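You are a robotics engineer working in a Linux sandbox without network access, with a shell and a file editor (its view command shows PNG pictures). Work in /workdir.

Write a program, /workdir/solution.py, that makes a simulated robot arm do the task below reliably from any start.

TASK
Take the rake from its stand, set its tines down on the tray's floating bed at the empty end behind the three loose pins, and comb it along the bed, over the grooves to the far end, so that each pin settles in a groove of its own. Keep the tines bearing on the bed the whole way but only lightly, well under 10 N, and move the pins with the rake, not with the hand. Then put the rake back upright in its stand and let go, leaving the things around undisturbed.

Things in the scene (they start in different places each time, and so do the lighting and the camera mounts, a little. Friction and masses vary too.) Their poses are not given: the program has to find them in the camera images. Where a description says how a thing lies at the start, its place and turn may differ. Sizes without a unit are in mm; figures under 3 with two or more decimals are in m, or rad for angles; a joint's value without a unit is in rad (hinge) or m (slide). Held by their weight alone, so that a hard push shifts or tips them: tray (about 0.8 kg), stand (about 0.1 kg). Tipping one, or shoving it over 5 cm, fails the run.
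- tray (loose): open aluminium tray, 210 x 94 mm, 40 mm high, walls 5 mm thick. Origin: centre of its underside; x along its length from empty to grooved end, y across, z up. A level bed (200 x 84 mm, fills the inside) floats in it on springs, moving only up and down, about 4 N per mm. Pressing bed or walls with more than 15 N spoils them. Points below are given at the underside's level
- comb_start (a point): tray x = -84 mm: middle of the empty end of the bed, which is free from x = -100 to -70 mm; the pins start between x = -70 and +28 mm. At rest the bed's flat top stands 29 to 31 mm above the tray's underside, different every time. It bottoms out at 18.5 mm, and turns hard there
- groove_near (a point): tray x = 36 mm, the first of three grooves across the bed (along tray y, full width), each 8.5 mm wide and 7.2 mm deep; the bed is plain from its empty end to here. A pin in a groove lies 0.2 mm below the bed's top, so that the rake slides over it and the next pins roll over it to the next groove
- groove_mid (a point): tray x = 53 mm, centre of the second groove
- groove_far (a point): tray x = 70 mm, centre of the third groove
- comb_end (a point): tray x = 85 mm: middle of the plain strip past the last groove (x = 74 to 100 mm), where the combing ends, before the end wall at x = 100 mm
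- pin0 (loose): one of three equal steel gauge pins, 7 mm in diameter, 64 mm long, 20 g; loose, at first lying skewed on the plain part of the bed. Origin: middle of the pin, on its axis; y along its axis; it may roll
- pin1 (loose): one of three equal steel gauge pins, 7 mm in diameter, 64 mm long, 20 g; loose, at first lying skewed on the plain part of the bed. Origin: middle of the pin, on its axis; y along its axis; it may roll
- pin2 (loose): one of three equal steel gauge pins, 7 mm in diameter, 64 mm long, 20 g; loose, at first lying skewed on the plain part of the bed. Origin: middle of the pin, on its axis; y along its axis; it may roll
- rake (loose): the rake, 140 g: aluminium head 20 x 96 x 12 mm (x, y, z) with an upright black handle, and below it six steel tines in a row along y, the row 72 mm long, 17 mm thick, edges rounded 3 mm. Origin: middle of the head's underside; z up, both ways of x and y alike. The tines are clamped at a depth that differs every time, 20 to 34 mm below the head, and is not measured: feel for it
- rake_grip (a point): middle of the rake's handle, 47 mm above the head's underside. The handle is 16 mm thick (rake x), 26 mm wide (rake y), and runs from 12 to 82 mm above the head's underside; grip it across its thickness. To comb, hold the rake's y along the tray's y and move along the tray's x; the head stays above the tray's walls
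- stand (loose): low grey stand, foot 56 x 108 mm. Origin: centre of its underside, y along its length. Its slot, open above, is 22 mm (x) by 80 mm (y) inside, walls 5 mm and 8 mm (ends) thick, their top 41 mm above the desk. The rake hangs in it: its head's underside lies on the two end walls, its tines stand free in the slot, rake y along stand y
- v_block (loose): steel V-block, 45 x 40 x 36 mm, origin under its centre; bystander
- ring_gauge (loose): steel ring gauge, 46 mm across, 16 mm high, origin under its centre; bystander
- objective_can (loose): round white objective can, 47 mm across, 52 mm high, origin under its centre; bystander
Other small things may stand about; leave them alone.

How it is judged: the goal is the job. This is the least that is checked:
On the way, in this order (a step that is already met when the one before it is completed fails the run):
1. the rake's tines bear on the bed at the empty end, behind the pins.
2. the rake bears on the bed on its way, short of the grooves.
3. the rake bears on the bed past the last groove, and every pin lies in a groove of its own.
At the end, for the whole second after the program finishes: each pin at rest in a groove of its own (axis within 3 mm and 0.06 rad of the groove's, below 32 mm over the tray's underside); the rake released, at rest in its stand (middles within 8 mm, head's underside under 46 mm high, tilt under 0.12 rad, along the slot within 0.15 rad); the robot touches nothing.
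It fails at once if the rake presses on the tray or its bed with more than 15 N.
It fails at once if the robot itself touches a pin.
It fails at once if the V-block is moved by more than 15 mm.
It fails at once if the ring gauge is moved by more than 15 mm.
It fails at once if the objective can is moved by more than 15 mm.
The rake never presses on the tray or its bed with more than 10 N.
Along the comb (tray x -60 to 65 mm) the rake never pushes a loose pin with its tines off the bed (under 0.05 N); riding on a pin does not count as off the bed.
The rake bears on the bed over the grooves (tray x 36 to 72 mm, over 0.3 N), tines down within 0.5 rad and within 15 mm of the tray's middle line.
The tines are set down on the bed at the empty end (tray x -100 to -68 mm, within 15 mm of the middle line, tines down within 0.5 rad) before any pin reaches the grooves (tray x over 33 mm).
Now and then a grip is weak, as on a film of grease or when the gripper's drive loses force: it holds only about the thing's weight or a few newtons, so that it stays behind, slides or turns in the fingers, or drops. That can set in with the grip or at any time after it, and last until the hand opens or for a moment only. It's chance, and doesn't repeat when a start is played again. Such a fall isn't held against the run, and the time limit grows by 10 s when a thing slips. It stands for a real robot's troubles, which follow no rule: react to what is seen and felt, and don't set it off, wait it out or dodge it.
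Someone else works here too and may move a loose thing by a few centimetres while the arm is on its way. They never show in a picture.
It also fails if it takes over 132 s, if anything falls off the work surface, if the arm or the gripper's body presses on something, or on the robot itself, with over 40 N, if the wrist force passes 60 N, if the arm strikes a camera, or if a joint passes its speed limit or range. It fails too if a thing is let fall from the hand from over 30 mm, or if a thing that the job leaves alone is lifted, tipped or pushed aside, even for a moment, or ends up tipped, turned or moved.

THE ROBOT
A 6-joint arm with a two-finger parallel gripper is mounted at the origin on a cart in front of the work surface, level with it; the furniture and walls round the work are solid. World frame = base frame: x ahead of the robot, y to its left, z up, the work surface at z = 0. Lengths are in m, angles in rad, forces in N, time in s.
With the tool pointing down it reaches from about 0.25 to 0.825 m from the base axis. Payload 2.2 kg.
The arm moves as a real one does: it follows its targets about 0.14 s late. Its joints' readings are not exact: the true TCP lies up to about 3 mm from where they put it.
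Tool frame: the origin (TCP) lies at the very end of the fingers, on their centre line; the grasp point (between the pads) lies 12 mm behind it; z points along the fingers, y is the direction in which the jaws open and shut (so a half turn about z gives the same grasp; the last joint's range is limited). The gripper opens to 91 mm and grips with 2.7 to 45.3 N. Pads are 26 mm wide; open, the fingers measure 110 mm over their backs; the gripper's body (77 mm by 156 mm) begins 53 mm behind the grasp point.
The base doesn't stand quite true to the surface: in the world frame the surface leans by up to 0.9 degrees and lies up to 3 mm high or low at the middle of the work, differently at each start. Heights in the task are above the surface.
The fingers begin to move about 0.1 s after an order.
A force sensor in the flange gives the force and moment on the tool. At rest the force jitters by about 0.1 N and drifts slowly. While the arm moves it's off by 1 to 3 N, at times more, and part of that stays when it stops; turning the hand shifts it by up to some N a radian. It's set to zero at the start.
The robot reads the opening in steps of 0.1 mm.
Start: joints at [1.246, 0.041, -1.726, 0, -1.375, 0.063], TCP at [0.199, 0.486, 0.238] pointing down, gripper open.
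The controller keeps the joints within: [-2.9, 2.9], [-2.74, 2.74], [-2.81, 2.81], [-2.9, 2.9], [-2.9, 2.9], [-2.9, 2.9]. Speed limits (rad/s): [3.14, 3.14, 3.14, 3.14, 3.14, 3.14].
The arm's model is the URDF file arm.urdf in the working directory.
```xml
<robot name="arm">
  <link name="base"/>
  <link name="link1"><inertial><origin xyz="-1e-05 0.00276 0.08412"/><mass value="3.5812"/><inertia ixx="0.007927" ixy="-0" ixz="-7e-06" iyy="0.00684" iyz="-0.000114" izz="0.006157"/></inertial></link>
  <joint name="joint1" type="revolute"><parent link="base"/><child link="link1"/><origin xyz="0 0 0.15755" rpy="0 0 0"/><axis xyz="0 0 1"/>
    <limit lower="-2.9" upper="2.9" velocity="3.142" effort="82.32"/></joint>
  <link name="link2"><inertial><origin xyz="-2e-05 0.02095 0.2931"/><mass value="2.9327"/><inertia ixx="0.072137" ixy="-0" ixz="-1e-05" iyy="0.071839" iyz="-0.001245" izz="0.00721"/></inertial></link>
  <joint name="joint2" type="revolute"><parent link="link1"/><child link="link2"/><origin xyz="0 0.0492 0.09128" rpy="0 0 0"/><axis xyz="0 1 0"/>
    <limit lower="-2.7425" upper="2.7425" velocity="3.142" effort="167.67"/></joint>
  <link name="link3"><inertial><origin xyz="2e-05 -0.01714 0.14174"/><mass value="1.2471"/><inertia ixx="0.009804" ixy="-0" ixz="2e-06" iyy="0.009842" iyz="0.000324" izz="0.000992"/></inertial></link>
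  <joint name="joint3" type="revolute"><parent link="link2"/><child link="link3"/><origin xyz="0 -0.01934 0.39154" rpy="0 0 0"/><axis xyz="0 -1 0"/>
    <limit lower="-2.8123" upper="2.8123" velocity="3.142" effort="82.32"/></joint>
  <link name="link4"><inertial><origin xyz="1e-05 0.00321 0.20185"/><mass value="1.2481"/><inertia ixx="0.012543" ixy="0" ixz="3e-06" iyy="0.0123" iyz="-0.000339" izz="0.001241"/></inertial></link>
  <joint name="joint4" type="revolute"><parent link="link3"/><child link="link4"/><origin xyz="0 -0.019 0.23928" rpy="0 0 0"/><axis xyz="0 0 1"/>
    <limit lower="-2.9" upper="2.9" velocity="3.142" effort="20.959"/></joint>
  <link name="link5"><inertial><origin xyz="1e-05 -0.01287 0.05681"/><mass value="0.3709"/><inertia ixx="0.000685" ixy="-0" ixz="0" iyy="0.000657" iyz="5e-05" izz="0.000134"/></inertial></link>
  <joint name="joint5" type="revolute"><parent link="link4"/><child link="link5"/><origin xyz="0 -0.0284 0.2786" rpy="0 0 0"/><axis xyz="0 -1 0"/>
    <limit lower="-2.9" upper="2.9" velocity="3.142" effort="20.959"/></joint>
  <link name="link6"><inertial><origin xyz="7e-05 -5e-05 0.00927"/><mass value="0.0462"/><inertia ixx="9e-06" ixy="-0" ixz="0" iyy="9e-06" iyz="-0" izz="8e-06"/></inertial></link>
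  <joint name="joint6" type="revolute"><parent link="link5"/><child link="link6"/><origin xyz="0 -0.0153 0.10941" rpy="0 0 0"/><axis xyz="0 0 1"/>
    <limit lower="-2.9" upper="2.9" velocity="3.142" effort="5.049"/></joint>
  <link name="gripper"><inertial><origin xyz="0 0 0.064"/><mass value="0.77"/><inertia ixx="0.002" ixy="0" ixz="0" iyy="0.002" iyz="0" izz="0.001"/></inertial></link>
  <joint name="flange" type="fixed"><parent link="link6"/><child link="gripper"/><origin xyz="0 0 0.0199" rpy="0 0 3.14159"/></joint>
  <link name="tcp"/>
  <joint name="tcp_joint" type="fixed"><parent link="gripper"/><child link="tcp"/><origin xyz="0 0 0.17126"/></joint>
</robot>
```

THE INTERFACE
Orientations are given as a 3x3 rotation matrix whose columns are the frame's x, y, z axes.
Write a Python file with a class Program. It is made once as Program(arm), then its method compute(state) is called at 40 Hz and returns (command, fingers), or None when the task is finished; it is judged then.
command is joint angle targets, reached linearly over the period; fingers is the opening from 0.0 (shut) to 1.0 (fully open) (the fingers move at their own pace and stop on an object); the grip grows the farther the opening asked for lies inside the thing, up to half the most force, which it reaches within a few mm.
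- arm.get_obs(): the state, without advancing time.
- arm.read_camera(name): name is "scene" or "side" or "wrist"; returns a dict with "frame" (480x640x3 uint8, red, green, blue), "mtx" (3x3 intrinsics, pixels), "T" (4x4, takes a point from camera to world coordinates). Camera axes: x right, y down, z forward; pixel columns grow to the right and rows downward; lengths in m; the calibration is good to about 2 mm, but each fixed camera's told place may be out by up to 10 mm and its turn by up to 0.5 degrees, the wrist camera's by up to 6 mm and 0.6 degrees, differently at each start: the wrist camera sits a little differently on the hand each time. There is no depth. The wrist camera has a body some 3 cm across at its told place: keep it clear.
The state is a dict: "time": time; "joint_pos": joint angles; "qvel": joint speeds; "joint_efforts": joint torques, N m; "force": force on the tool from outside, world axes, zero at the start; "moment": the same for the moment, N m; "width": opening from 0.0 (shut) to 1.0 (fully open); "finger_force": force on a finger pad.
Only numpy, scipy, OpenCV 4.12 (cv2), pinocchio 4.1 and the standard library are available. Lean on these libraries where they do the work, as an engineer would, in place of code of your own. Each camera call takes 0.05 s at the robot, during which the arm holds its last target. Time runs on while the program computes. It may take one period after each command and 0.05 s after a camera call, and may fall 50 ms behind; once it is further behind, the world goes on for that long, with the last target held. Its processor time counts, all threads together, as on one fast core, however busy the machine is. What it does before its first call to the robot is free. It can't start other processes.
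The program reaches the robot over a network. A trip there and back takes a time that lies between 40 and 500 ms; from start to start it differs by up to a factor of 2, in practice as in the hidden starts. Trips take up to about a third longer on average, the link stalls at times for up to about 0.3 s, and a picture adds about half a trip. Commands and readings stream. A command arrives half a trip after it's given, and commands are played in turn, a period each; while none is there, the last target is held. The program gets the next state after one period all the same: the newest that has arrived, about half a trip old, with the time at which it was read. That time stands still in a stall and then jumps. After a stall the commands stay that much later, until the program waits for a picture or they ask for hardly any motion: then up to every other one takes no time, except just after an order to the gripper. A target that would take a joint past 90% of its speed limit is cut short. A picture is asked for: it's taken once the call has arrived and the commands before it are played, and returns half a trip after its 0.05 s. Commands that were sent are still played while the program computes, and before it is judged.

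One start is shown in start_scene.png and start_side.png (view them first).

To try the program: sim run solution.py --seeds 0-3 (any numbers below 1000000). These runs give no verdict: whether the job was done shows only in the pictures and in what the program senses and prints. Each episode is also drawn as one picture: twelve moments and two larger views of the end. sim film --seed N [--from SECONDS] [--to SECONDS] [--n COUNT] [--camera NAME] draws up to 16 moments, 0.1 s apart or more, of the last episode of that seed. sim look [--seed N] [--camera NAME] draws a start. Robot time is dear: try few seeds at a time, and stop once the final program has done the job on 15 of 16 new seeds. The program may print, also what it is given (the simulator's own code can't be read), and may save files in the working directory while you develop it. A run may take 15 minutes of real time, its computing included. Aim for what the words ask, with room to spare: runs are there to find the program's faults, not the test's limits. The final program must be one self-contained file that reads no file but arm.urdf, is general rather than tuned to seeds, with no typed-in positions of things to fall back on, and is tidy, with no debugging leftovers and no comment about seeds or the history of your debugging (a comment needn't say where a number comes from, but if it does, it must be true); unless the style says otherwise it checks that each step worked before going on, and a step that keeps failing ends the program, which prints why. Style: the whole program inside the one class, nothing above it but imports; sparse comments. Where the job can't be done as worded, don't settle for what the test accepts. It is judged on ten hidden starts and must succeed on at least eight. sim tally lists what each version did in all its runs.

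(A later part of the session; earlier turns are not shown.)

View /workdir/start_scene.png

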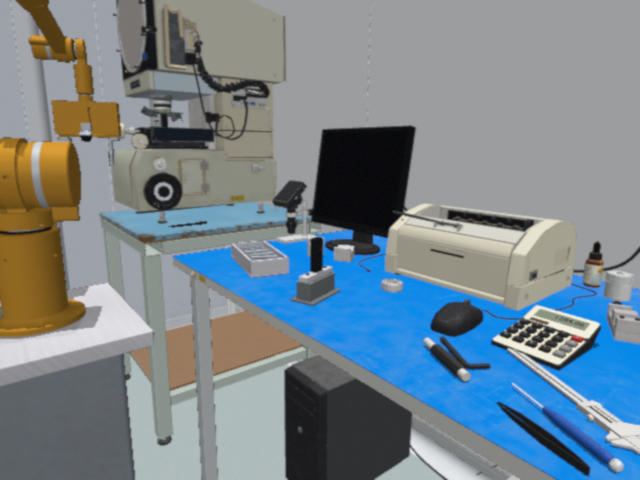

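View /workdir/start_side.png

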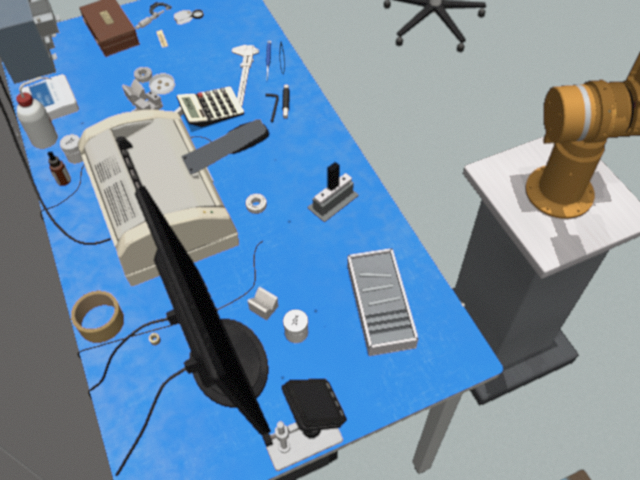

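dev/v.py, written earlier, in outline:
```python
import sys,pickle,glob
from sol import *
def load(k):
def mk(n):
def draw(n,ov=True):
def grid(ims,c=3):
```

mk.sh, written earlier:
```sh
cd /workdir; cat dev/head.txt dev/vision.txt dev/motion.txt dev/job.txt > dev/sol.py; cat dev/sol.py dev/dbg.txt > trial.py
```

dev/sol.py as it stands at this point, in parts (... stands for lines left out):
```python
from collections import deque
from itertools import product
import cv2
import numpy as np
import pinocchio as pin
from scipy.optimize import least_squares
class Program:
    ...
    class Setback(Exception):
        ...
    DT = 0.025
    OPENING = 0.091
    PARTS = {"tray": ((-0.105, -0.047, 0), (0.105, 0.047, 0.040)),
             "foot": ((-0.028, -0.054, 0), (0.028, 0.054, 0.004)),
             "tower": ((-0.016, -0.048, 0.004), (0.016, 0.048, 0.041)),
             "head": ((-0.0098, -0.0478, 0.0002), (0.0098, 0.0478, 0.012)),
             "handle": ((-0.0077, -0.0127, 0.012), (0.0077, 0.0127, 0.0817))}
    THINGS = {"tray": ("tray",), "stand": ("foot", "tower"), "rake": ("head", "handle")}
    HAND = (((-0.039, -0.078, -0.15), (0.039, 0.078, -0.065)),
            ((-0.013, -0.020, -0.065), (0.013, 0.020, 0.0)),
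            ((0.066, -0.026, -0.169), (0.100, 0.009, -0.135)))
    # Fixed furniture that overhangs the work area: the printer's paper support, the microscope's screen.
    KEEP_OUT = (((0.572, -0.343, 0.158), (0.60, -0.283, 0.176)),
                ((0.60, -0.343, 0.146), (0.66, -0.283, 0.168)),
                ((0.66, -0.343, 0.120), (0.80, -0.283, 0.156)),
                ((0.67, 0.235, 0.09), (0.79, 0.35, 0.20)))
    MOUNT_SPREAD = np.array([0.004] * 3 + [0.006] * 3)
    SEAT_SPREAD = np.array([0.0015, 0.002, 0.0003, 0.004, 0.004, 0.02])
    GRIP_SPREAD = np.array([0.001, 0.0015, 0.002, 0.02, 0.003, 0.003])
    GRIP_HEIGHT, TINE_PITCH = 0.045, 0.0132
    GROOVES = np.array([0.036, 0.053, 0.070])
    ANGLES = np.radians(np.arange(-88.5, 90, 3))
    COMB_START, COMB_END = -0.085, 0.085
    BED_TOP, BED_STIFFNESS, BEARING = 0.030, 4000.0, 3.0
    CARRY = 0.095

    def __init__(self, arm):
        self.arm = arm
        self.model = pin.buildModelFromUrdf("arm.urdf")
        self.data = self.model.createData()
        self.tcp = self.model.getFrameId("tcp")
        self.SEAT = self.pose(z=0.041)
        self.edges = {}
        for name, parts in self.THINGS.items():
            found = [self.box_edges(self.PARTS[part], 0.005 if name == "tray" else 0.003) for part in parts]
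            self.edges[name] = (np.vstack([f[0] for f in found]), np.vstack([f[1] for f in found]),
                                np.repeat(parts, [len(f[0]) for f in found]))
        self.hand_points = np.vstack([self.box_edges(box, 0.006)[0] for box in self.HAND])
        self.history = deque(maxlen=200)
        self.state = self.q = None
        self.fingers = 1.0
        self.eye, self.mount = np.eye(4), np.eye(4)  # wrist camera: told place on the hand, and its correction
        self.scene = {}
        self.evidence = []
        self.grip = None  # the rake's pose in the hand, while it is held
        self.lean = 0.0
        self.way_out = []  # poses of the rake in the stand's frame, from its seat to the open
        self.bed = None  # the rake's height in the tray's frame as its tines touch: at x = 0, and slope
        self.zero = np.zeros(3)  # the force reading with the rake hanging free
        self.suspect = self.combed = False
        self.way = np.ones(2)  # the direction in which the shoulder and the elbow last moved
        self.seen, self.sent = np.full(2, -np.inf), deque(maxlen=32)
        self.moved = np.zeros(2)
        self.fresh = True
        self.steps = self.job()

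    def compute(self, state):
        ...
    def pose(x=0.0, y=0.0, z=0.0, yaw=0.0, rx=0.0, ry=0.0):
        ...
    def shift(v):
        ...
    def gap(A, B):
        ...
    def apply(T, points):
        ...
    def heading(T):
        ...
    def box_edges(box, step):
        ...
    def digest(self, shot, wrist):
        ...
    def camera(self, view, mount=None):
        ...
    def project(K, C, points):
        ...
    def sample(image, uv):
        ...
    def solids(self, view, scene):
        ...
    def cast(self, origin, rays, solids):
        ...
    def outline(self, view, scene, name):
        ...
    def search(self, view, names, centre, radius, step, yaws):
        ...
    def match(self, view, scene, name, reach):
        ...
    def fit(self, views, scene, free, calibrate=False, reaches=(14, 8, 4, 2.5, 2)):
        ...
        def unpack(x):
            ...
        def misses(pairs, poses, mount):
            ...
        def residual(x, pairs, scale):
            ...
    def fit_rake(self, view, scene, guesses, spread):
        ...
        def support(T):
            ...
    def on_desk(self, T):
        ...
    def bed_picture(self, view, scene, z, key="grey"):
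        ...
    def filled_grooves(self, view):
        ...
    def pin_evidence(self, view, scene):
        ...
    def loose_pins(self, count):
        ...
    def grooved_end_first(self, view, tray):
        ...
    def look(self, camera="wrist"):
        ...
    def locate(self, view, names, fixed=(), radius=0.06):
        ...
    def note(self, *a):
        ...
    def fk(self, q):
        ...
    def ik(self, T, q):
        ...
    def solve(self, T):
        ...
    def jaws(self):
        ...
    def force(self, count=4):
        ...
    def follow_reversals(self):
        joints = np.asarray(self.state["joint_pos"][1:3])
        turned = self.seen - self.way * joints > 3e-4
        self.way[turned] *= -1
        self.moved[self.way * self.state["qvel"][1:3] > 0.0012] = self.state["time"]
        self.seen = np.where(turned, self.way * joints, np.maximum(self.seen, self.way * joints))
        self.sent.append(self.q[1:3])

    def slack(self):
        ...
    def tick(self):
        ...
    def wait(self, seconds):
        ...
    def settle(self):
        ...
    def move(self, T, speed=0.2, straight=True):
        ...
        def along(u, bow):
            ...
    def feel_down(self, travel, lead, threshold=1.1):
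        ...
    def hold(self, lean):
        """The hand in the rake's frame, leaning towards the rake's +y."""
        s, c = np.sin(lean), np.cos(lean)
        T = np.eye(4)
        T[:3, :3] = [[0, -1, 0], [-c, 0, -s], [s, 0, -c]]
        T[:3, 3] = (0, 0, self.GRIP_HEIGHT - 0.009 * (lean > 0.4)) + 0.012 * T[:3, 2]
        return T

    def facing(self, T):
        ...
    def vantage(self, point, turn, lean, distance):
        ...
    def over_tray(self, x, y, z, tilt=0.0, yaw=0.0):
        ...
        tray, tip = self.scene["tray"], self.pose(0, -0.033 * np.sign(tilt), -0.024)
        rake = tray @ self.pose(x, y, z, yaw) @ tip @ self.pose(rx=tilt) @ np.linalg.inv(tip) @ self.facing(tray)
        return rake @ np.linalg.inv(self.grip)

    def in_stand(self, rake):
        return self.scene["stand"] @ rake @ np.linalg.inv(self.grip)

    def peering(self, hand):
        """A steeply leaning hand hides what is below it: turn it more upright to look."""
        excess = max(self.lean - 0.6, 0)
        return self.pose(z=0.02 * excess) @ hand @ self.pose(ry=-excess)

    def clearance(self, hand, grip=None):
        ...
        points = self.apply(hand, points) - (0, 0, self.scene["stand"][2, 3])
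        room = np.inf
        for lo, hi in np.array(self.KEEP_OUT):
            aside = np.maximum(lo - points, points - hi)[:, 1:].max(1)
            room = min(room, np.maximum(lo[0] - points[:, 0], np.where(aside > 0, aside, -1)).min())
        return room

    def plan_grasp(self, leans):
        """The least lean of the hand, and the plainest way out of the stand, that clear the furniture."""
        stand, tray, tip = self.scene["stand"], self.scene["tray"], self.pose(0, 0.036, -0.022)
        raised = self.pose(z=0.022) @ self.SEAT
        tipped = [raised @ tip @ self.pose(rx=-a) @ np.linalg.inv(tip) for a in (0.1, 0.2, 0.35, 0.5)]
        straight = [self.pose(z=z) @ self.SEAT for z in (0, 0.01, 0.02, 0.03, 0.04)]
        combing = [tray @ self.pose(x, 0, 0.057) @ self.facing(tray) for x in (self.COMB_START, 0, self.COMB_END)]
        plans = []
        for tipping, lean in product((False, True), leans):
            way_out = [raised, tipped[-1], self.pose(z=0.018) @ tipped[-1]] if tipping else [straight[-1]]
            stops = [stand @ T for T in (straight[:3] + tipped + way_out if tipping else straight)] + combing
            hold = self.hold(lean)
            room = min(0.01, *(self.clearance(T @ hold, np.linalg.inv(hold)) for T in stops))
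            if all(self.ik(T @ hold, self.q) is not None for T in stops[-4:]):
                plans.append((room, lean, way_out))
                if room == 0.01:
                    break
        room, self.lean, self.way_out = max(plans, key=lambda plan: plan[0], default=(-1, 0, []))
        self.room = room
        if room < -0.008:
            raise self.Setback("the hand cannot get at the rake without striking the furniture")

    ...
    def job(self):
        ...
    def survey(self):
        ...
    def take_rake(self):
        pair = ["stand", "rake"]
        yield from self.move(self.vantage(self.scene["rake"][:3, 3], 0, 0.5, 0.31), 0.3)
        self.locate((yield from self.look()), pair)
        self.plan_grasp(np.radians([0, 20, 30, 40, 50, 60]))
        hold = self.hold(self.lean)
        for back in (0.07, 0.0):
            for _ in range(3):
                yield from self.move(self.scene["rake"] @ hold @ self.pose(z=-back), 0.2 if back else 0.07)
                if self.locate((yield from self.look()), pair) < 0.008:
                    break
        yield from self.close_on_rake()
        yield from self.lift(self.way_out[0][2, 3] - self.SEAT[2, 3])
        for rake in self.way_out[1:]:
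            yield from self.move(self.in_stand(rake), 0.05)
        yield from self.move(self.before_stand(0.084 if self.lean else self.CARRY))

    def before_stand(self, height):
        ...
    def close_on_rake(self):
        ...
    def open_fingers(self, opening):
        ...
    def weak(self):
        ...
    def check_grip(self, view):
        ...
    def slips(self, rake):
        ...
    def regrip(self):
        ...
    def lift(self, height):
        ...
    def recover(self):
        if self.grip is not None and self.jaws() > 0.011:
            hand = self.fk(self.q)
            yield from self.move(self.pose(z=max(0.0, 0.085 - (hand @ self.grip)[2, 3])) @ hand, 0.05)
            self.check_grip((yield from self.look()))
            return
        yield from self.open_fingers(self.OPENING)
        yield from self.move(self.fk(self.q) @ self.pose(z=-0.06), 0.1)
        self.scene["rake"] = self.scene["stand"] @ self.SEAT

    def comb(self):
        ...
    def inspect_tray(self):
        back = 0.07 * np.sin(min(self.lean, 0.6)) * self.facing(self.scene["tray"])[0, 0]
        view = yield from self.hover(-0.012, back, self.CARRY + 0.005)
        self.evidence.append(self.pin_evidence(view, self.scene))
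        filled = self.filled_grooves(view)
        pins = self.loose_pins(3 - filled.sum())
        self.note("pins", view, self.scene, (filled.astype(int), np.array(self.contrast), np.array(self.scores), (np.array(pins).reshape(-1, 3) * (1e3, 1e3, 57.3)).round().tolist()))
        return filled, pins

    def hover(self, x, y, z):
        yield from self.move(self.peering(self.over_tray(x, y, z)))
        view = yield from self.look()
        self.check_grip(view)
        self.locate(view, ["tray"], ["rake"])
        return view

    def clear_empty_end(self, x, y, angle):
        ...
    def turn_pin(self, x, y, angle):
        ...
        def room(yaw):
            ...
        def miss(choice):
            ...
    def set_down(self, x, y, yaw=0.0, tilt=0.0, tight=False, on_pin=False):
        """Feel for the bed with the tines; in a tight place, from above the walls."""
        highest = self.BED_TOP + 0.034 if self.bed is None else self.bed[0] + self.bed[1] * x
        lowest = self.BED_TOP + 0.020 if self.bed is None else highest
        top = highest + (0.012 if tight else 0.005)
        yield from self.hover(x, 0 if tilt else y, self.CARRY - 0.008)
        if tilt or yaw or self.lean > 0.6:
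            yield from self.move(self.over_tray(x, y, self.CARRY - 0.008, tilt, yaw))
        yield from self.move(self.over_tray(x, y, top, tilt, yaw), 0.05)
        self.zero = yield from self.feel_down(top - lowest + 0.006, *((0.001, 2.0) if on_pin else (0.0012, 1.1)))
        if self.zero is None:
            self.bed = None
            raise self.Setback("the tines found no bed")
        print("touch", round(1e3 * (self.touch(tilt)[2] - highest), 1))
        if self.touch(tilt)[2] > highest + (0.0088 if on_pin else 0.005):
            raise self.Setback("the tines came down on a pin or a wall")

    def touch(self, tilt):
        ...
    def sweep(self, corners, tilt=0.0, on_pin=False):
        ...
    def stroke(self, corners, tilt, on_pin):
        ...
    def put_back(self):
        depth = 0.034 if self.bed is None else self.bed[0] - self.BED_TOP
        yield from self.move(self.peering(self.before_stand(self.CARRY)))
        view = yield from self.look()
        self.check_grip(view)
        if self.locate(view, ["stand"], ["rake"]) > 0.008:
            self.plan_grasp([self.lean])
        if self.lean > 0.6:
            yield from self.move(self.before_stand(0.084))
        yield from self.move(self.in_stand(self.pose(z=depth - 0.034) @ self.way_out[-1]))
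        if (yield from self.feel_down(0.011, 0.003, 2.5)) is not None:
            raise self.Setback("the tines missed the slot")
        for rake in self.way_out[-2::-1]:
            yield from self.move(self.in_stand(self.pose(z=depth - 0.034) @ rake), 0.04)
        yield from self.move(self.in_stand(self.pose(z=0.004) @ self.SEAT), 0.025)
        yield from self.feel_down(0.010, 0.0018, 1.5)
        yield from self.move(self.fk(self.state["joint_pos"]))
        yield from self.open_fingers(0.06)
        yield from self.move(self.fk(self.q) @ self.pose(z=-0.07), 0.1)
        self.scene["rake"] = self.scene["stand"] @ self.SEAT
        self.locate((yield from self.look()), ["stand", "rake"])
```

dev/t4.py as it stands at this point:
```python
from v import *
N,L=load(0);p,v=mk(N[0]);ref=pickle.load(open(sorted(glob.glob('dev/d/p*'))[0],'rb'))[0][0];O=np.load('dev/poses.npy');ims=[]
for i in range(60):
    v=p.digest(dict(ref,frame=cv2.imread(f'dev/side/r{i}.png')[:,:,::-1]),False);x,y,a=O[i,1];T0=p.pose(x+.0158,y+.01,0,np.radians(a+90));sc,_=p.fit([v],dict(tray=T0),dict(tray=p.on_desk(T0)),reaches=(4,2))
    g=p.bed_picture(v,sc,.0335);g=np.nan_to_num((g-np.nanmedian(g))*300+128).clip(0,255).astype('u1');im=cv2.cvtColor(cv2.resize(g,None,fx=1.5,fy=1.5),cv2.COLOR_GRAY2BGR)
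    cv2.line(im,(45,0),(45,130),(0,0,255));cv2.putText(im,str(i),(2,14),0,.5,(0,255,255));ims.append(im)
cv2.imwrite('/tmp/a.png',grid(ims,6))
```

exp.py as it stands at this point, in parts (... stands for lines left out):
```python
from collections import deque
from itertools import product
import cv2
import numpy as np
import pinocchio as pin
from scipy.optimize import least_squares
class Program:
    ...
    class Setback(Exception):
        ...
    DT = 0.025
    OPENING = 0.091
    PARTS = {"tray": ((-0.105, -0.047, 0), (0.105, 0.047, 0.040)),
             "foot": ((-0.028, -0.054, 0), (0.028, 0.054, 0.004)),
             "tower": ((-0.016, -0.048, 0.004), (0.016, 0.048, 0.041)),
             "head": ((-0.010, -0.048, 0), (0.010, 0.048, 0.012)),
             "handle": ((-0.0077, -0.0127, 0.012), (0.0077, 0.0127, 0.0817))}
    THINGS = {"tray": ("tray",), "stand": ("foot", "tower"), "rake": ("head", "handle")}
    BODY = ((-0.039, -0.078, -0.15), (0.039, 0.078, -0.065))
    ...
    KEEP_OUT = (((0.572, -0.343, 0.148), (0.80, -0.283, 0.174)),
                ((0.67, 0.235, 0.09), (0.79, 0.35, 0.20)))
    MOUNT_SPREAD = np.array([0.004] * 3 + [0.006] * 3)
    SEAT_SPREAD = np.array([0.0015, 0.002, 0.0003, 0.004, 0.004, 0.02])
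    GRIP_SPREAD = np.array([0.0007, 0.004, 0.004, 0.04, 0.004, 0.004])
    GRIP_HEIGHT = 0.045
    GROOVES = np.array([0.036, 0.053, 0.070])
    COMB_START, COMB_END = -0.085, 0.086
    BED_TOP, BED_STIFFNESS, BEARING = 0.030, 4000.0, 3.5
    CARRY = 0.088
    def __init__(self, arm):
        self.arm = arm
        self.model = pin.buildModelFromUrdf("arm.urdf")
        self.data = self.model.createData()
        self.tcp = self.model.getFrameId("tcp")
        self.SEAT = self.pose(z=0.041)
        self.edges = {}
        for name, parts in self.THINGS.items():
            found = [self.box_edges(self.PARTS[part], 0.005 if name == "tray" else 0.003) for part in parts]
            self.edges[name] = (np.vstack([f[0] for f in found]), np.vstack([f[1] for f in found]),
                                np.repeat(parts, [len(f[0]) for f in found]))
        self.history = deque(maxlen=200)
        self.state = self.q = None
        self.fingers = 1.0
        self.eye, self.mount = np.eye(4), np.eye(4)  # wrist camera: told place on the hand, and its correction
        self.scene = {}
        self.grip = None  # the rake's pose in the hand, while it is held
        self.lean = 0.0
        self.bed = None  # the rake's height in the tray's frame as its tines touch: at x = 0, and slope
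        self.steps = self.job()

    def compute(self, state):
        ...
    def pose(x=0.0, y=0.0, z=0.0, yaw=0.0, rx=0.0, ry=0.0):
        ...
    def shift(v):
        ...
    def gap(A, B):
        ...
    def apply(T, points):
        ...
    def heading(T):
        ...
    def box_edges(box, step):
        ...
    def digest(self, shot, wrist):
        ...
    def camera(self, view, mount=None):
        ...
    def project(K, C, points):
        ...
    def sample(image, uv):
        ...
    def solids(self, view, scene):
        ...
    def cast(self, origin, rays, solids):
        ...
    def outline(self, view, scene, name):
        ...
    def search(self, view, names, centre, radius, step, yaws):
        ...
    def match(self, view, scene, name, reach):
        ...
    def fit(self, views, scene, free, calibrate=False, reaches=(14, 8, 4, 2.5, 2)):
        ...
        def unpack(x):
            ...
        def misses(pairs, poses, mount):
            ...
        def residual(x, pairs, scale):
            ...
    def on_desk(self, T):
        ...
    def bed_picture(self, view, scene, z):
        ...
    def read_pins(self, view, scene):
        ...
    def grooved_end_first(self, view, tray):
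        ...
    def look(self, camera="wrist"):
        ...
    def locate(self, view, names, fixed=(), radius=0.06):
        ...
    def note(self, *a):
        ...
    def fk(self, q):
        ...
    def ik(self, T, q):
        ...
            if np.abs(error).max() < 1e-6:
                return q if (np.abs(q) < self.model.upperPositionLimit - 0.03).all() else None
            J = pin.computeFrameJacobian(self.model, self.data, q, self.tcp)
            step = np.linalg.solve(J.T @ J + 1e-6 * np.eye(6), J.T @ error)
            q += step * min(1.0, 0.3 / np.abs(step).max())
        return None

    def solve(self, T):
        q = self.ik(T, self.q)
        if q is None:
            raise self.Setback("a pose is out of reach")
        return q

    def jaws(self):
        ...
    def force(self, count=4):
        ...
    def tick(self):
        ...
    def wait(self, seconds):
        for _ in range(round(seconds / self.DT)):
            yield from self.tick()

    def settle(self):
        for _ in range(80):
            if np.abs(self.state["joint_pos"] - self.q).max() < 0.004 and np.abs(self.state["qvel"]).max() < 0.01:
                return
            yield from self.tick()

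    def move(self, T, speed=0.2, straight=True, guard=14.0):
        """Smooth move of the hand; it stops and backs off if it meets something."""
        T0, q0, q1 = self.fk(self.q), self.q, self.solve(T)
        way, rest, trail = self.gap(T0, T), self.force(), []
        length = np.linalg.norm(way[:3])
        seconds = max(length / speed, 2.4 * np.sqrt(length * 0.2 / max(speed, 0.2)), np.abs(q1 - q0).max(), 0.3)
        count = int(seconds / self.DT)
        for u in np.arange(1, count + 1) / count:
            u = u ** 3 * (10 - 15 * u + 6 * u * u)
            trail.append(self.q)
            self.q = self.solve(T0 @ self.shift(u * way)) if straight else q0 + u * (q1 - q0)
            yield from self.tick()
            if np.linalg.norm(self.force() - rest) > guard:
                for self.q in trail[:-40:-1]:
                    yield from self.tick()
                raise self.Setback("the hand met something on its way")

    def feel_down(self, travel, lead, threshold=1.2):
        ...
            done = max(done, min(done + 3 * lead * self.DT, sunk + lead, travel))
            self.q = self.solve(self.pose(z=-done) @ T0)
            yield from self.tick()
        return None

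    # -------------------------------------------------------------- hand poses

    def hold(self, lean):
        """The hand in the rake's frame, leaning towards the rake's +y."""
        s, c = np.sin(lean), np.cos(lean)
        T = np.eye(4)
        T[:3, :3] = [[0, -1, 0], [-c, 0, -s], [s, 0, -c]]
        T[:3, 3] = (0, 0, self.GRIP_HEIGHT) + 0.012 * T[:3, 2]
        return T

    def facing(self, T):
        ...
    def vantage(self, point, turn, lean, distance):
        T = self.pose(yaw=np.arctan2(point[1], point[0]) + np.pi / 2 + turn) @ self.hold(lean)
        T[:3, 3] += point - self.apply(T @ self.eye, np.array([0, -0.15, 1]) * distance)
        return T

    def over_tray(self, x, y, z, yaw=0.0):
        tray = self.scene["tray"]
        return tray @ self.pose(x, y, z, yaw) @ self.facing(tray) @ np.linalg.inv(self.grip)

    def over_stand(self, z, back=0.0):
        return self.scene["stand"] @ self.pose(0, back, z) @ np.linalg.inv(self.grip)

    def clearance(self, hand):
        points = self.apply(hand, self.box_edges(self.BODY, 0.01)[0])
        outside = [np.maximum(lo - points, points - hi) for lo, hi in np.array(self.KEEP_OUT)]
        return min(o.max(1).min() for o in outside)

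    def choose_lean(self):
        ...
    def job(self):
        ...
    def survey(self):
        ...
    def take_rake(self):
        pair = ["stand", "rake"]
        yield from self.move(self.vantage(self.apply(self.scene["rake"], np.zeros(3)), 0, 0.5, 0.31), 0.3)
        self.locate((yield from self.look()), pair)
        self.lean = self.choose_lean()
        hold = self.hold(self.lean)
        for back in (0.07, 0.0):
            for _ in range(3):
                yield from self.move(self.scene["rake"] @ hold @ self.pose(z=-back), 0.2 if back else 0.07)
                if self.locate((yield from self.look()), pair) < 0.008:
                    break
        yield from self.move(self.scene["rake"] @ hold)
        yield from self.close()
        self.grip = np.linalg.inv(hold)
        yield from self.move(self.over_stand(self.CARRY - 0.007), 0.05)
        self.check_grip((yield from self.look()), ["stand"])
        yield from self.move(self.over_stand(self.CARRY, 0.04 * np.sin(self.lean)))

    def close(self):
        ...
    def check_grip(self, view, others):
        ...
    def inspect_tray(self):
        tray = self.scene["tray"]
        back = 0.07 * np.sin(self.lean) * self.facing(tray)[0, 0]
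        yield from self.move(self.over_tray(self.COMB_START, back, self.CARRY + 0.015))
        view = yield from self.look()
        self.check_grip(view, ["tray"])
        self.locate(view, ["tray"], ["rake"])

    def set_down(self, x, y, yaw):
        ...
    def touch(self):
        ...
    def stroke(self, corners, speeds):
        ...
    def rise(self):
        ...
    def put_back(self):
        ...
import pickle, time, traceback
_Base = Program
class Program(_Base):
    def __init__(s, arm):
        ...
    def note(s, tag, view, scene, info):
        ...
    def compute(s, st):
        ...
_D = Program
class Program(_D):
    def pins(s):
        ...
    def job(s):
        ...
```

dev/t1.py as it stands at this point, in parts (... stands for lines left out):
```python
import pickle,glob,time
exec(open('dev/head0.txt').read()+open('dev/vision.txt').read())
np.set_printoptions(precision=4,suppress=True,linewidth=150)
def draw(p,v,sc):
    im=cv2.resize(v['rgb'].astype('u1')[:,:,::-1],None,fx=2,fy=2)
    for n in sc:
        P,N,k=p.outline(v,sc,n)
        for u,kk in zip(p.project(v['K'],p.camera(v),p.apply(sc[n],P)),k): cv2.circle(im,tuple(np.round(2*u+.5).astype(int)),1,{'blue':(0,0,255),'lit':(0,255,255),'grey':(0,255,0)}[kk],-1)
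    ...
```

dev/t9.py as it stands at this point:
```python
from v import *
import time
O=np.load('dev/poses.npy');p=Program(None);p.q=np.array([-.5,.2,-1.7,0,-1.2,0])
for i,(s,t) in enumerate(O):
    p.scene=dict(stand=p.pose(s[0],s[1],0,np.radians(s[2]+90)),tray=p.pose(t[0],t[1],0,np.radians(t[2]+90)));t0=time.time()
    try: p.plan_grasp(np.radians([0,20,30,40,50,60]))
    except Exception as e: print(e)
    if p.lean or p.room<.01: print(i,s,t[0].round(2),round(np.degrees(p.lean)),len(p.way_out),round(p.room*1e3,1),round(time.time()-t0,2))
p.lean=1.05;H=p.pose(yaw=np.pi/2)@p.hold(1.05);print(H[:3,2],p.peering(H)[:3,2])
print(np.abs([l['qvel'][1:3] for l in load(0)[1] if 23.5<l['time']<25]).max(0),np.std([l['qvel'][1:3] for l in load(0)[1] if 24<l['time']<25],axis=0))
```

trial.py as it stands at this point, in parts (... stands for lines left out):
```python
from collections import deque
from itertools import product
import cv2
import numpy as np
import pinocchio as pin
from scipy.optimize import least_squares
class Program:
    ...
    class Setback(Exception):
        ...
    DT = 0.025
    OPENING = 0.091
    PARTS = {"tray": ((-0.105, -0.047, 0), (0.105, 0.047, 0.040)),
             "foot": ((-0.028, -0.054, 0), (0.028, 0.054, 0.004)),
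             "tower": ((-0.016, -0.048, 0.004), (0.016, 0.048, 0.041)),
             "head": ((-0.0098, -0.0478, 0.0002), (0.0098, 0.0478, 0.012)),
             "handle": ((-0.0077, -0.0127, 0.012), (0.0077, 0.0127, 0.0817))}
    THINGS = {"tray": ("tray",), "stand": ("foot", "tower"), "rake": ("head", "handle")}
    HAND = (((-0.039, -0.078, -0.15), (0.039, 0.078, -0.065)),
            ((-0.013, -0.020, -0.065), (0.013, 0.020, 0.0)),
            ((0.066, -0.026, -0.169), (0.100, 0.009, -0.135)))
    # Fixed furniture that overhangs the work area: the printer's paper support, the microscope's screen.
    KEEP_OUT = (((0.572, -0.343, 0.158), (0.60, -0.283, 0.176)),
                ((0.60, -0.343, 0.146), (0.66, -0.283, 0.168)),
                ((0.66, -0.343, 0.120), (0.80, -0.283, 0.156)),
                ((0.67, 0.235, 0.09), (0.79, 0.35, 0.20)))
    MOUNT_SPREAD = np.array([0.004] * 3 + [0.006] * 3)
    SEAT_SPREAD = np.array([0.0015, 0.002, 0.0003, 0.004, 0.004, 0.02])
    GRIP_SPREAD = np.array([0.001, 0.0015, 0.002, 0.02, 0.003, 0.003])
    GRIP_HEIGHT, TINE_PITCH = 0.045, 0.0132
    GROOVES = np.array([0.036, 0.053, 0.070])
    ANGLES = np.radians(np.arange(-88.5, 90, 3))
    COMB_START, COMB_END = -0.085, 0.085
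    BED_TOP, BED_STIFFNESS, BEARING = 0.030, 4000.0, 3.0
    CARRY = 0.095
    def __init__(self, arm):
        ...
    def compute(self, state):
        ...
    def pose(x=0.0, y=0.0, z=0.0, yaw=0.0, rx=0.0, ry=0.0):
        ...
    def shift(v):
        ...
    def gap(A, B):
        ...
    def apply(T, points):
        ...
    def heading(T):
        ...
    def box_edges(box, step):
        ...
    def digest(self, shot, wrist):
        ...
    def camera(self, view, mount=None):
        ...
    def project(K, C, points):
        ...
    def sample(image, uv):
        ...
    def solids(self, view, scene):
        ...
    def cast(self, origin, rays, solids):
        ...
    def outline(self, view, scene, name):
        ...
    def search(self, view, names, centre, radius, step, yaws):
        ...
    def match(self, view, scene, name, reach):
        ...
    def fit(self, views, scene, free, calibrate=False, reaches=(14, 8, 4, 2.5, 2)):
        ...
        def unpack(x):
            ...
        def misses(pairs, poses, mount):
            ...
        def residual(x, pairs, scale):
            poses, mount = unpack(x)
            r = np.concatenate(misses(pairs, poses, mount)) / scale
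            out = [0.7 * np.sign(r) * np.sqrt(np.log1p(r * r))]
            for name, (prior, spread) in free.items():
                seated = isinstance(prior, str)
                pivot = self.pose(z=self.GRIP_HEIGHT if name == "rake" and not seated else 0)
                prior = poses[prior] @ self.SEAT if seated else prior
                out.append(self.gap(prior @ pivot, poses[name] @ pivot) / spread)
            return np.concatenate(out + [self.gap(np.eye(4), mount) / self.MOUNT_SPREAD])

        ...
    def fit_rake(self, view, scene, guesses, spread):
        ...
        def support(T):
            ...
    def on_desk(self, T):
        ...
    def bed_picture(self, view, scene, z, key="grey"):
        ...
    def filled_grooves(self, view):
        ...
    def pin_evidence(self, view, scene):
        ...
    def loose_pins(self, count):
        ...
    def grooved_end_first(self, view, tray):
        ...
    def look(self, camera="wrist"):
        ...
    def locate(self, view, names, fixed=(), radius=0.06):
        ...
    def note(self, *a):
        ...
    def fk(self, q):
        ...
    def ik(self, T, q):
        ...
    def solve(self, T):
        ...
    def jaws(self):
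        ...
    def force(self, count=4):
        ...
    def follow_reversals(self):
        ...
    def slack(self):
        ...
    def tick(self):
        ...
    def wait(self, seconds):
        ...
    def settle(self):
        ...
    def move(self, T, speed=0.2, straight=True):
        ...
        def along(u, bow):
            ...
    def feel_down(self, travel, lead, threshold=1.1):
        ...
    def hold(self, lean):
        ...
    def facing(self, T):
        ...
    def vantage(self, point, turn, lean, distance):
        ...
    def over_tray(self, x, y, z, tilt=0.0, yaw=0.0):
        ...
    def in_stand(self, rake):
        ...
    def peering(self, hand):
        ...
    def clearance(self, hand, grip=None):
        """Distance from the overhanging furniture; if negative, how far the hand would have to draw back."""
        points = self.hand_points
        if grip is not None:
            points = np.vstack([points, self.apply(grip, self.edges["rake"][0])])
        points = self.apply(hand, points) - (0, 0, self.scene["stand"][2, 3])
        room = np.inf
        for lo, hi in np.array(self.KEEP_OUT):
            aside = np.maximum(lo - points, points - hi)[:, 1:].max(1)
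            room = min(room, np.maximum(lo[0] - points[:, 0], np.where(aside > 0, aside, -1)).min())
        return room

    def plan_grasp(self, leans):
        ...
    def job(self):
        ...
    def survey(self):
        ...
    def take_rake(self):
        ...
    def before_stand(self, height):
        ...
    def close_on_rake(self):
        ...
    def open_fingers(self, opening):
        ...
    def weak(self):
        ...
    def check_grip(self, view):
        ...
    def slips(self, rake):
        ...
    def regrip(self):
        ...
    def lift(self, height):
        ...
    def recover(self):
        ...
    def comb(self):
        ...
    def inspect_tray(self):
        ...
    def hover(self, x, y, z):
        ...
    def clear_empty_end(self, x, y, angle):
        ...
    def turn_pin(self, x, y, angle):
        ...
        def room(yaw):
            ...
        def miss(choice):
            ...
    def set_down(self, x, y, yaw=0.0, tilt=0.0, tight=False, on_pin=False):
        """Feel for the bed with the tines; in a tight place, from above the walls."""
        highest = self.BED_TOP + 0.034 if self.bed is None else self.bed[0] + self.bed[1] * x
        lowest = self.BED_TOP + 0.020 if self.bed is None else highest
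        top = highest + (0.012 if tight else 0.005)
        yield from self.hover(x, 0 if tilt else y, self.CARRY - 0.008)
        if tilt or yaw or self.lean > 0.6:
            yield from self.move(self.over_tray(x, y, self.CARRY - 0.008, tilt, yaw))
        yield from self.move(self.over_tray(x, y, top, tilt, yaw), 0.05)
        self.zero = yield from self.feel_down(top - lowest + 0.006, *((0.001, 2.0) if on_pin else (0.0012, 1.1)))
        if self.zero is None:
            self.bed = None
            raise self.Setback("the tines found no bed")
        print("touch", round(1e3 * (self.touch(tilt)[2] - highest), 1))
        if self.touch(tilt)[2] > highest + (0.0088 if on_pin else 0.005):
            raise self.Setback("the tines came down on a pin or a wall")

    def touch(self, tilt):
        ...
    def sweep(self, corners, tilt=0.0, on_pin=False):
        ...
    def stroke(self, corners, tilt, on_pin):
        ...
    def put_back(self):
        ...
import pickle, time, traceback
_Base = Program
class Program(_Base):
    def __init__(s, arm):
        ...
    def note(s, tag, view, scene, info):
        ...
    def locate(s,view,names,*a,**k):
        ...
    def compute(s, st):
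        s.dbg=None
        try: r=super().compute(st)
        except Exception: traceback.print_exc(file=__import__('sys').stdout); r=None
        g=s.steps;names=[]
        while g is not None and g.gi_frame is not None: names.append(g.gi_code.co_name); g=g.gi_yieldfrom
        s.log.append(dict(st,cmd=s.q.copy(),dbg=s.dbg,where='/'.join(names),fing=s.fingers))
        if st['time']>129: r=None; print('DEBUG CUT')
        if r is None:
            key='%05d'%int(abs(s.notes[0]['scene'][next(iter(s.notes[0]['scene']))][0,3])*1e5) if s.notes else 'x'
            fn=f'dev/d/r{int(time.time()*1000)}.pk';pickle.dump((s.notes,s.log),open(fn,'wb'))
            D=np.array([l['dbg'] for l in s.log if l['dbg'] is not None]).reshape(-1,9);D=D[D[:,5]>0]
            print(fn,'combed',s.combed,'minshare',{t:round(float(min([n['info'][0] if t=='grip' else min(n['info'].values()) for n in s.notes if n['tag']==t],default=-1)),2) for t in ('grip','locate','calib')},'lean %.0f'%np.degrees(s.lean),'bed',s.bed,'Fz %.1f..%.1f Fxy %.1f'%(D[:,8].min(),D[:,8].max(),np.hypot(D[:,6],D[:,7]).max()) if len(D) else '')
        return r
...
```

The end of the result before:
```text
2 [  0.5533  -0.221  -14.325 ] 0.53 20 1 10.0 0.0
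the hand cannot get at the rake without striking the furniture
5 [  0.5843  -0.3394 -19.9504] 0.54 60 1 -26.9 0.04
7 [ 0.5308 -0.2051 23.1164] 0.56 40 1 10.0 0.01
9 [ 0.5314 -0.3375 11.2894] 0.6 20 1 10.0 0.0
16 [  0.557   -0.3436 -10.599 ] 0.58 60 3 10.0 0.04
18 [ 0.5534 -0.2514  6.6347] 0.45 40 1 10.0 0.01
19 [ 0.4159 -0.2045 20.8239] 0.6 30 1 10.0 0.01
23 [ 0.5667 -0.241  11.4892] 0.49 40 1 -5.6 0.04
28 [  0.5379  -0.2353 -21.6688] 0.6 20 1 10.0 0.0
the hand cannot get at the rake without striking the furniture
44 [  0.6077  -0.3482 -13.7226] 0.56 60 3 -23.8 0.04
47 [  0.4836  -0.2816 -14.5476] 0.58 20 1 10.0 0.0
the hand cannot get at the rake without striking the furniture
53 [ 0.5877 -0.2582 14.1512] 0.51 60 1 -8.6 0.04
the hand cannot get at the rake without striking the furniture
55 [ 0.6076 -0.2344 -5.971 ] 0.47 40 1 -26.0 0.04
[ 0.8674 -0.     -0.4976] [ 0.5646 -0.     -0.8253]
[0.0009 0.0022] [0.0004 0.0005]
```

```bash
cd /workdir; python - <<'E'
s=open('dev/motion.txt').read()
s=s.replace('''        self.moved[self.way * self.state["qvel"][1:3] > 0.0012] = self.state["time"]
''','''        stepped = np.abs(joints - self.mark) > 2e-4
        self.mark[stepped], self.moved[stepped] = joints[stepped], self.state["time"]
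''')
open('dev/motion.txt','w').write(s)
s=open('dev/head.txt').read()
s=s.replace("self.moved = np.zeros(2)","self.mark, self.moved = np.zeros(2), np.zeros(2)")
open('dev/head.txt','w').write(s)
E
sh dev/mk.sh; cat > dev/t10.py <<'E'
from v import *
O=np.load('dev/poses.npy');p=Program(None);p.q=np.array([-.5,.2,-1.7,0,-1.2,0]);self=p
for i in (5,23,44,53,55):
    s,t=O[i];p.scene=dict(stand=p.pose(s[0],s[1],0,np.radians(s[2]+90)),tray=p.pose(t[0],t[1],0,np.radians(t[2]+90)))
    stand, tray, tip = self.scene["stand"], self.scene["tray"], self.pose(0, 0.036, -0.022)
    raised = self.pose(z=0.022) @ self.SEAT
    tipped = [raised @ tip @ self.pose(rx=-a) @ np.linalg.inv(tip) for a in (0.1, 0.2, 0.35, 0.5)]
    st=[stand@T for T in [p.SEAT,p.pose(z=.01)@p.SEAT,raised]+tipped+[p.pose(z=.018)@tipped[-1]]]+[tray@p.pose(x,0,.057) for x in(-.085,0,.085)]
    for l in (40,50,60,70,80):
        h=p.hold(np.radians(l));print(i,l,[round(1e3*p.clearance(T@h,np.linalg.inv(h))) for T in st[:8]],[int(p.ik(T@h,p.q) is not None) for T in st[-4:]],p.ik(st[-2]@h,p.q))
E
python dev/t10.py
```

```text
5 40 [3, 0, -28, -14, -1, 8, 18, 12] [1, 1, 1, 1] [ 0.2076 -0.1246 -2.4366 -0.9574 -0.2793  1.218 ]
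5 50 [9, 7, -16, -2, 6, 8, 18, 12] [1, 0, 1, 1] [ 0.097  -0.1369 -2.5406 -2.128  -0.2232  2.3006]
5 60 [18, 11, -3, 6, 6, 8, 18, 12] [0, 1, 1, 1] [ 0.0667 -0.0884 -2.5833 -2.678  -0.431   2.8252]
5 70 [23, 13, 2, 9, 6, 8, 18, 12] [0, 1, 0, 1] None
5 80 [23, 13, 2, 9, 6, 8, 18, 12] [0, 1, 0, 0] None
23 40 [5, -1, -6, 7, 19, 29, 31, 22] [1, 1, 1, 1] [ 0.1472 -0.2734 -2.5556 -0.9213 -0.3296  1.218 ]
23 50 [12, 7, 6, 18, 29, 29, 31, 21] [1, 0, 1, 1] [ 0.0526 -0.2916 -2.6693 -1.8962 -0.2556  2.1149]
23 60 [19, 16, 16, 28, 29, 29, 31, 21] [1, 0, 1, 1] [-0.0027 -0.2416 -2.7149 -2.5658 -0.4259  2.7414]
23 70 [26, 26, 26, 30, 29, 29, 31, 23] [1, 1, 0, 1] None
23 80 [34, 32, 32, 30, 29, 29, 31, 23] [1, 1, 0, 0] None
44 40 [3, -19, -47, -33, -21, -1, 5, -4] [1, 1, 1, 1] [-0.0243 -0.048  -2.2442  0.6949 -0.3567 -0.94  ]
44 50 [5, -6, -34, -22, -9, 3, 5, -4] [1, 1, 1, 1] [-0.1321 -0.0521 -2.309   1.3884 -0.3554 -1.6871]
44 60 [9, 3, -24, -12, -2, 3, 5, -4] [1, 1, 1, 1] [-0.2438 -0.0035 -2.3839  1.9385 -0.5288 -2.3037]
44 70 [14, 11, 1, -12, -2, 3, 5, -4] [0, 1, 1, 1] [-0.3154  0.107  -2.4318  2.2137 -0.7855 -2.6376]
44 80 [21, 13, 1, -12, -2, 3, 5, -4] [0, 1, 1, 0] [-0.3571  0.2717 -2.4356  2.3494 -1.0729 -2.8325]
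53 40 [-15, -26, -30, -18, -6, 10, 17, 11] [1, 1, 1, 1] [ 0.0754 -0.2051 -2.395   0.5161 -0.3046 -0.6754]
53 50 [1, -9, -19, -7, 5, 10, 17, 11] [1, 1, 1, 0] [-0.0462 -0.218  -2.4527  1.3363 -0.2765 -1.5606]
53 60 [11, 4, -9, 3, 10, 10, 17, 11] [1, 1, 1, 1] [-0.1896 -0.1688 -2.5349  2.0087 -0.4738 -2.3202]
53 70 [20, 13, 3, 12, 10, 10, 17, 11] [1, 1, 1, 0] [-0.2732 -0.0351 -2.5867  2.3017 -0.7652 -2.6851]
53 80 [23, 16, 11, 12, 10, 10, 17, 11] [1, 1, 0, 0] None
55 40 [-7, -18, -26, -14, -1, 17, 31, 30] [1, 1, 1, 1] [ 0.2626 -0.3203 -2.5894 -0.9161 -0.3602  1.2382]
55 50 [4, -1, -15, -2, 9, 26, 31, 31] [1, 0, 1, 1] [ 0.1864 -0.3398 -2.705  -1.7763 -0.2898  2.0321]
55 60 [14, 7, -4, 7, 18, 30, 31, 31] [1, 0, 1, 1] [ 0.1243 -0.2894 -2.7549 -2.4638 -0.4375  2.6714]
55 70 [22, 15, 6, 16, 26, 30, 31, 31] [0, 1, 0, 1] None
55 80 [31, 23, 14, 24, 29, 30, 31, 30] [0, 1, 0, 0] None
```

```bash
cd /workdir; python - <<'E'
s=open('dev/head.txt').read()
s=s.replace("((-0.013, -0.020, -0.065), (0.013, 0.020, 0.0))","((-0.013, -0.030, -0.065), (0.013, 0.030, 0.0))")
s=s.replace("    GRIP_HEIGHT, TINE_PITCH = 0.045, 0.0132\n","""    # Grasps in order of preference: the hand's lean towards the robot, and the height on the handle.
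    GRASPS = ((0, 0.045), (0.35, 0.045), (0.52, 0.036), (0.7, 0.036), (0, 0.074), (-0.17, 0.077))
    TINE_PITCH = 0.0132
""")
s=s.replace("        self.lean = 0.0\n","        self.lean, self.grip_height = self.GRASPS[0]\n")
s=s.replace("(0.60, -0.283, 0.176)","(0.60, -0.285, 0.173)").replace("(0.66, -0.283, 0.168)","(0.66, -0.285, 0.166)").replace("(0.80, -0.283, 0.156)","(0.80, -0.285, 0.154)")
open('dev/head.txt','w').write(s)
s=open('dev/vision.txt').read().replace("self.GRIP_HEIGHT","self.grip_height");open('dev/vision.txt','w').write(s)

s=open('dev/motion.txt').read()
s=s.replace("def hold(self, lean):","def hold(self, lean, height):").replace("self.GRIP_HEIGHT - 0.009 * (lean > 0.4))","height)").replace("+ turn) @ self.hold(lean)","+ turn) @ self.hold(lean, 0)")
a=s.index("    def peering");b=s.index("    def clearance");s=s[:a]+s[b:]
a=s.index("    def plan_grasp")
s=s[:a]+'''    def plan_grasp(self, grasps):
        """The plainest grasp and way out of the stand that clear the furniture, or else those that come nearest."""
        stand, tray, heel = self.scene["stand"], self.scene["tray"], self.pose(y=0.048)
        tipped = self.pose(0, 0.0035, 0.003) @ self.SEAT @ heel @ self.pose(rx=-0.3) @ np.linalg.inv(heel)
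        ways_out = [self.SEAT, self.pose(z=0.04) @ self.SEAT], [self.SEAT, tipped, self.pose(z=0.031) @ tipped]
        combing = [tray @ self.pose(x, 0, 0.057) @ self.facing(tray) for x in (self.COMB_START, 0, self.COMB_END)]
        plans = []
        for way_out, grasp in product(ways_out, grasps):
            hold = self.hold(*grasp)
            stops = [stand @ A @ self.shift(u * self.gap(A, B))
                     for A, B in zip(way_out, way_out[1:]) for u in np.linspace(0, 1, 5)] + combing
            room = min(0.008, *(self.clearance(T @ hold, np.linalg.inv(hold)) for T in stops))
            if all(self.ik(T @ hold, self.q) is not None for T in stops[-4:]):
                plans.append((room, grasp, way_out[1:]))
                if room == 0.008:
                    break
        if not plans or max(plan[0] for plan in plans) < -0.025:
            raise self.Setback("the hand cannot get at the rake without striking the furniture")
        self.room, (self.lean, self.grip_height), self.way_out = max(plans, key=lambda plan: plan[0])
'''
a=s.index("        seconds = max(length");b=s.index("            yield from self.tick()\n            if np.linalg.norm(self.force() - rest)")
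s=s[:a]+'''        path = [self.q]
        for u in np.linspace(0, 1, 41)[1:]:
            path.append(self.solve(along(u, bow), path[-1]) if straight else path[0] + u * (goal - path[0]))
        pace = max(length / speed, 2.4 * np.sqrt(length * 0.2 / max(speed, 0.2)), 0.3) / 40
        marks = np.r_[0, np.cumsum(np.maximum(np.abs(np.diff(path, axis=0)).max(1), pace))]
        count = int(marks[-1] / self.DT)
        for u in np.arange(1, count + 1) / count:
            trail.append(self.q)
            at = marks[-1] * u ** 3 * (10 - 15 * u + 6 * u * u)
            self.q = np.array([np.interp(at, marks, joint) for joint in np.transpose(path)])
'''+s[b:]
s=s.replace("T0, q0, q1 = self.fk(self.q), self.q, self.solve(T)","T0, goal = self.fk(self.q), None if straight else self.solve(T)")
s=s.replace("    def solve(self, T):\n        q = self.ik(T, self.q)","    def solve(self, T, near=None):\n        q = self.ik(T, self.q if near is None else near)")
open('dev/motion.txt','w').write(s)

s=open('dev/job.txt').read()
s=s.replace("self.plan_grasp(np.radians([0, 20, 30, 40, 50, 60]))","self.plan_grasp(self.GRASPS)").replace("self.plan_grasp([self.lean])","self.plan_grasp([(self.lean, self.grip_height)])")
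s=s.replace("self.hold(self.lean)","self.hold(self.lean, self.grip_height)").replace("self.GRIP_HEIGHT","self.grip_height")
s=s.replace('''        hold = self.hold(self.lean, self.grip_height)
        for back''','''        hold = self.hold(self.lean, self.grip_height)
        self.fingers = 0.042 / self.OPENING
        for back''').replace("0.2 if back else 0.07)","0.2 if back else 0.07 if self.room > 0.005 else 0.03)")
s=s.replace('''        yield from self.lift(self.way_out[0][2, 3] - self.SEAT[2, 3])
        for rake in self.way_out[1:]:
            yield from self.move(self.in_stand(rake), 0.05)
''','''        for rake in self.way_out[:-1]:
            yield from self.move(self.in_stand(rake), 0.03)
        yield from self.lift(self.in_stand(self.way_out[-1])[2, 3] - self.fk(self.q)[2, 3])
''')
s=s.replace("0.084 if self.lean else self.CARRY","0.084 if self.lean > 0 else self.CARRY").replace("0.07 * np.sin(self.lean)\n        return","0.07 * np.sin(max(self.lean, 0))\n        return")
s=s.replace("self.peering(self.over_tray(x, y, z))","self.over_tray(x, y, z)").replace("np.sin(min(self.lean, 0.6))","np.sin(self.lean)").replace(" or self.lean > 0.6:",":")
s=s.replace("self.peering(self.before_stand(self.CARRY))","self.before_stand(self.CARRY)").replace("        if self.lean > 0.6:\n            yield from self.move(self.before_stand(0.084))\n","")
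s=s.replace("self.in_stand(self.pose(z=depth - 0.034) @ rake), 0.04)","self.in_stand(rake), 0.04)").replace("open_fingers(0.06)","open_fingers(0.042)").replace("open_fingers(self.OPENING)","open_fingers(0.042)")
open('dev/job.txt','w').write(s)
s=open('dev/t9.py').read().replace("np.radians([0,20,30,40,50,60])","p.GRASPS").replace("if p.lean or p.room<.01","if p.lean or p.room<.008 or p.grip_height>.05").replace("len(p.way_out),","p.grip_height,len(p.way_out),").split("p.lean=1.05")[0]
open('dev/t9.py','w').write(s)
E
sh dev/mk.sh; python dev/t9.py
```

```text
2 [  0.5533  -0.221  -14.325 ] 0.53 20 0.045 1 8.0 0.0
5 [  0.5843  -0.3394 -19.9504] 0.54 30 0.036 2 -1.5 0.03
9 [ 0.5314 -0.3375 11.2894] 0.6 20 0.045 1 8.0 0.0
16 [  0.557   -0.3436 -10.599 ] 0.58 30 0.036 2 8.0 0.02
18 [ 0.5534 -0.2514  6.6347] 0.45 40 0.036 1 8.0 0.01
19 [ 0.4159 -0.2045 20.8239] 0.6 30 0.036 1 8.0 0.01
23 [ 0.5667 -0.241  11.4892] 0.49 40 0.036 2 4.7 0.04
44 [  0.6077  -0.3482 -13.7226] 0.56 30 0.036 2 -23.6 0.03
47 [  0.4836  -0.2816 -14.5476] 0.58 20 0.045 1 8.0 0.0
53 [ 0.5877 -0.2582 14.1512] 0.51 40 0.036 2 -14.7 0.03
55 [ 0.6076 -0.2344 -5.971 ] 0.47 40 0.036 2 -6.9 0.03
```

```bash
cd /workdir; python - <<'E'
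s=open('dev/head.txt').read()
a=s.index("    # Fixed furniture");b=s.index("    MOUNT_SPREAD")
s=s[:a]+'''    # Fixed furniture that overhangs the work area, as boxes that slope along x:
    # the printer's paper support and the microscope's screen.
    KEEP_OUT = (((0.572, -0.342, 0.161), (0.80, -0.285, 0.170), -0.2),
                ((0.67, 0.235, 0.09), (0.79, 0.35, 0.20), 0.0))
'''+s[b:]
s=s.replace("(0, 0.074), (-0.17, 0.077))","(-0.2, 0.074), (-0.2, 0.079))")
open('dev/head.txt','w').write(s)
s=open('dev/motion.txt').read()
s=s.replace('''        for lo, hi in np.array(self.KEEP_OUT):
            aside = np.maximum(lo - points, points - hi)[:, 1:].max(1)
''','''        for lo, hi, slope in self.KEEP_OUT:
            level = points - np.outer(np.maximum(points[:, 0] - lo[0], 0), (0, 0, slope))
            aside = np.maximum(lo - level, level - hi)[:, 1:].max(1)
''')
open('dev/motion.txt','w').write(s)
s=open('dev/dbg.txt').read().replace("'lean %.0f'%np.degrees(s.lean)","'lean %.0f'%np.degrees(s.lean),s.grip_height,len(s.way_out),'room %.1f'%(1e3*getattr(s,'room',0))");open('dev/dbg.txt','w').write(s)
s=open('dev/job.txt').read().replace('''        print("touch", round(1e3 * (self.touch(tilt)[2] - highest), 1))\n''','');open('dev/job.txt','w').write(s)
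E
sh dev/mk.sh; python dev/t9.py;  sim run trial.py --seeds 5,55,53 2>&1 | grep -v drawn
```

```text
2 [  0.5533  -0.221  -14.325 ] 0.53 20 0.045 1 8.0 0.0
5 [  0.5843  -0.3394 -19.9504] 0.54 40 0.036 2 -0.6 0.03
9 [ 0.5314 -0.3375 11.2894] 0.6 20 0.045 1 8.0 0.0
16 [  0.557   -0.3436 -10.599 ] 0.58 30 0.036 2 8.0 0.02
18 [ 0.5534 -0.2514  6.6347] 0.45 40 0.036 1 8.0 0.01
19 [ 0.4159 -0.2045 20.8239] 0.6 30 0.036 1 8.0 0.01
23 [ 0.5667 -0.241  11.4892] 0.49 40 0.036 2 6.4 0.03
44 [  0.6077  -0.3482 -13.7226] 0.56 30 0.036 2 -24.4 0.03
47 [  0.4836  -0.2816 -14.5476] 0.58 20 0.045 1 8.0 0.0
53 [ 0.5877 -0.2582 14.1512] 0.51 -11 0.079 1 -18.3 0.03
55 [ 0.6076 -0.2344 -5.971 ] 0.47 -11 0.079 1 8.0 0.01
seed 5: ran (70.82 s, 3.09 s of it while the program computed)
  peaks (forces smoothed over 0.04 s; joint_speed as a share of its limit): {'wrist_N': 5.86, 'joint_speed': 0.59}
  printed:
    23.4 pins (([0, 0, 0]), ([-0.665, -0.675, -0.662]), ([1.283, 1.142, 0.986]), [[-54.0, -2.0, 71.0], [10.0, 2.0, -77.0], [-23.0, 3.0, 80.0]]) 
    54.7 pins (([1, 1, 1]), ([0.305, 0.233, 0.258]), ([], dtype=float64), []) 
    dev/d/r1799221571896.pk combed True minshare {'grip': 0.83, 'locate': 0.64, 'calib': 1.0} lean 40 0.036 2 room 0.8 bed [0.05038063 0.01225334] Fz 1.2..5.4 Fxy 1.6
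seed 55: ran (57.24 s, 2.85 s of it while the program computed)
  peaks (forces smoothed over 0.04 s; joint_speed as a share of its limit): {'wrist_N': 7.94, 'joint_speed': 0.59}
  printed:
    18.6 pins (([0, 0, 0]), ([-0.399, -0.398, -0.383]), ([1.46 , 1.369, 1.257]), [[9.0, -2.0, -71.0], [-53.0, 3.0, -74.0], [-22.0, -1.0, -86.0]]) 
    43.6 pins (([1, 1, 1]), ([0.408, 0.392, 0.414]), ([], dtype=float64), []) 
    dev/d/r1799221558126.pk combed True minshare {'grip': 1.0, 'locate': 0.89, 'calib': 1.0} lean -11 0.079 1 room 8.0 bed [ 0.05962841 -0.00806271] Fz 1.1..4.7 Fxy 1.8
seed 53: ran (64.09 s, 2.96 s of it while the program computed)
  peaks (forces smoothed over 0.04 s; joint_speed as a share of its limit): {'wrist_N': 7.96, 'joint_speed': 0.59}
  printed:
    10.1 stand moved 15 mm
    21.6 pins (([0, 0, 0]), ([-0.647, -0.664, -0.644]), ([1.373, 1.31 , 1.164]), [[10.0, 1.0, -80.0], [-21.0, 1.0, 83.0], [-54.0, 0.0, -83.0]]) 
    49.6 pins (([1, 1, 1]), ([0.318, 0.356, 0.342]), ([], dtype=float64), []) 
    52.4 stand moved 5 mm
    dev/d/r1799221566439.pk combed True minshare {'grip': 0.79, 'locate': 0.82, 'calib': 1.0} lean 40 0.036 2 room -17.4 bed [ 0.05435445 -0.00376603] Fz 1.2..5.8 Fxy 1.6
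3 run
```

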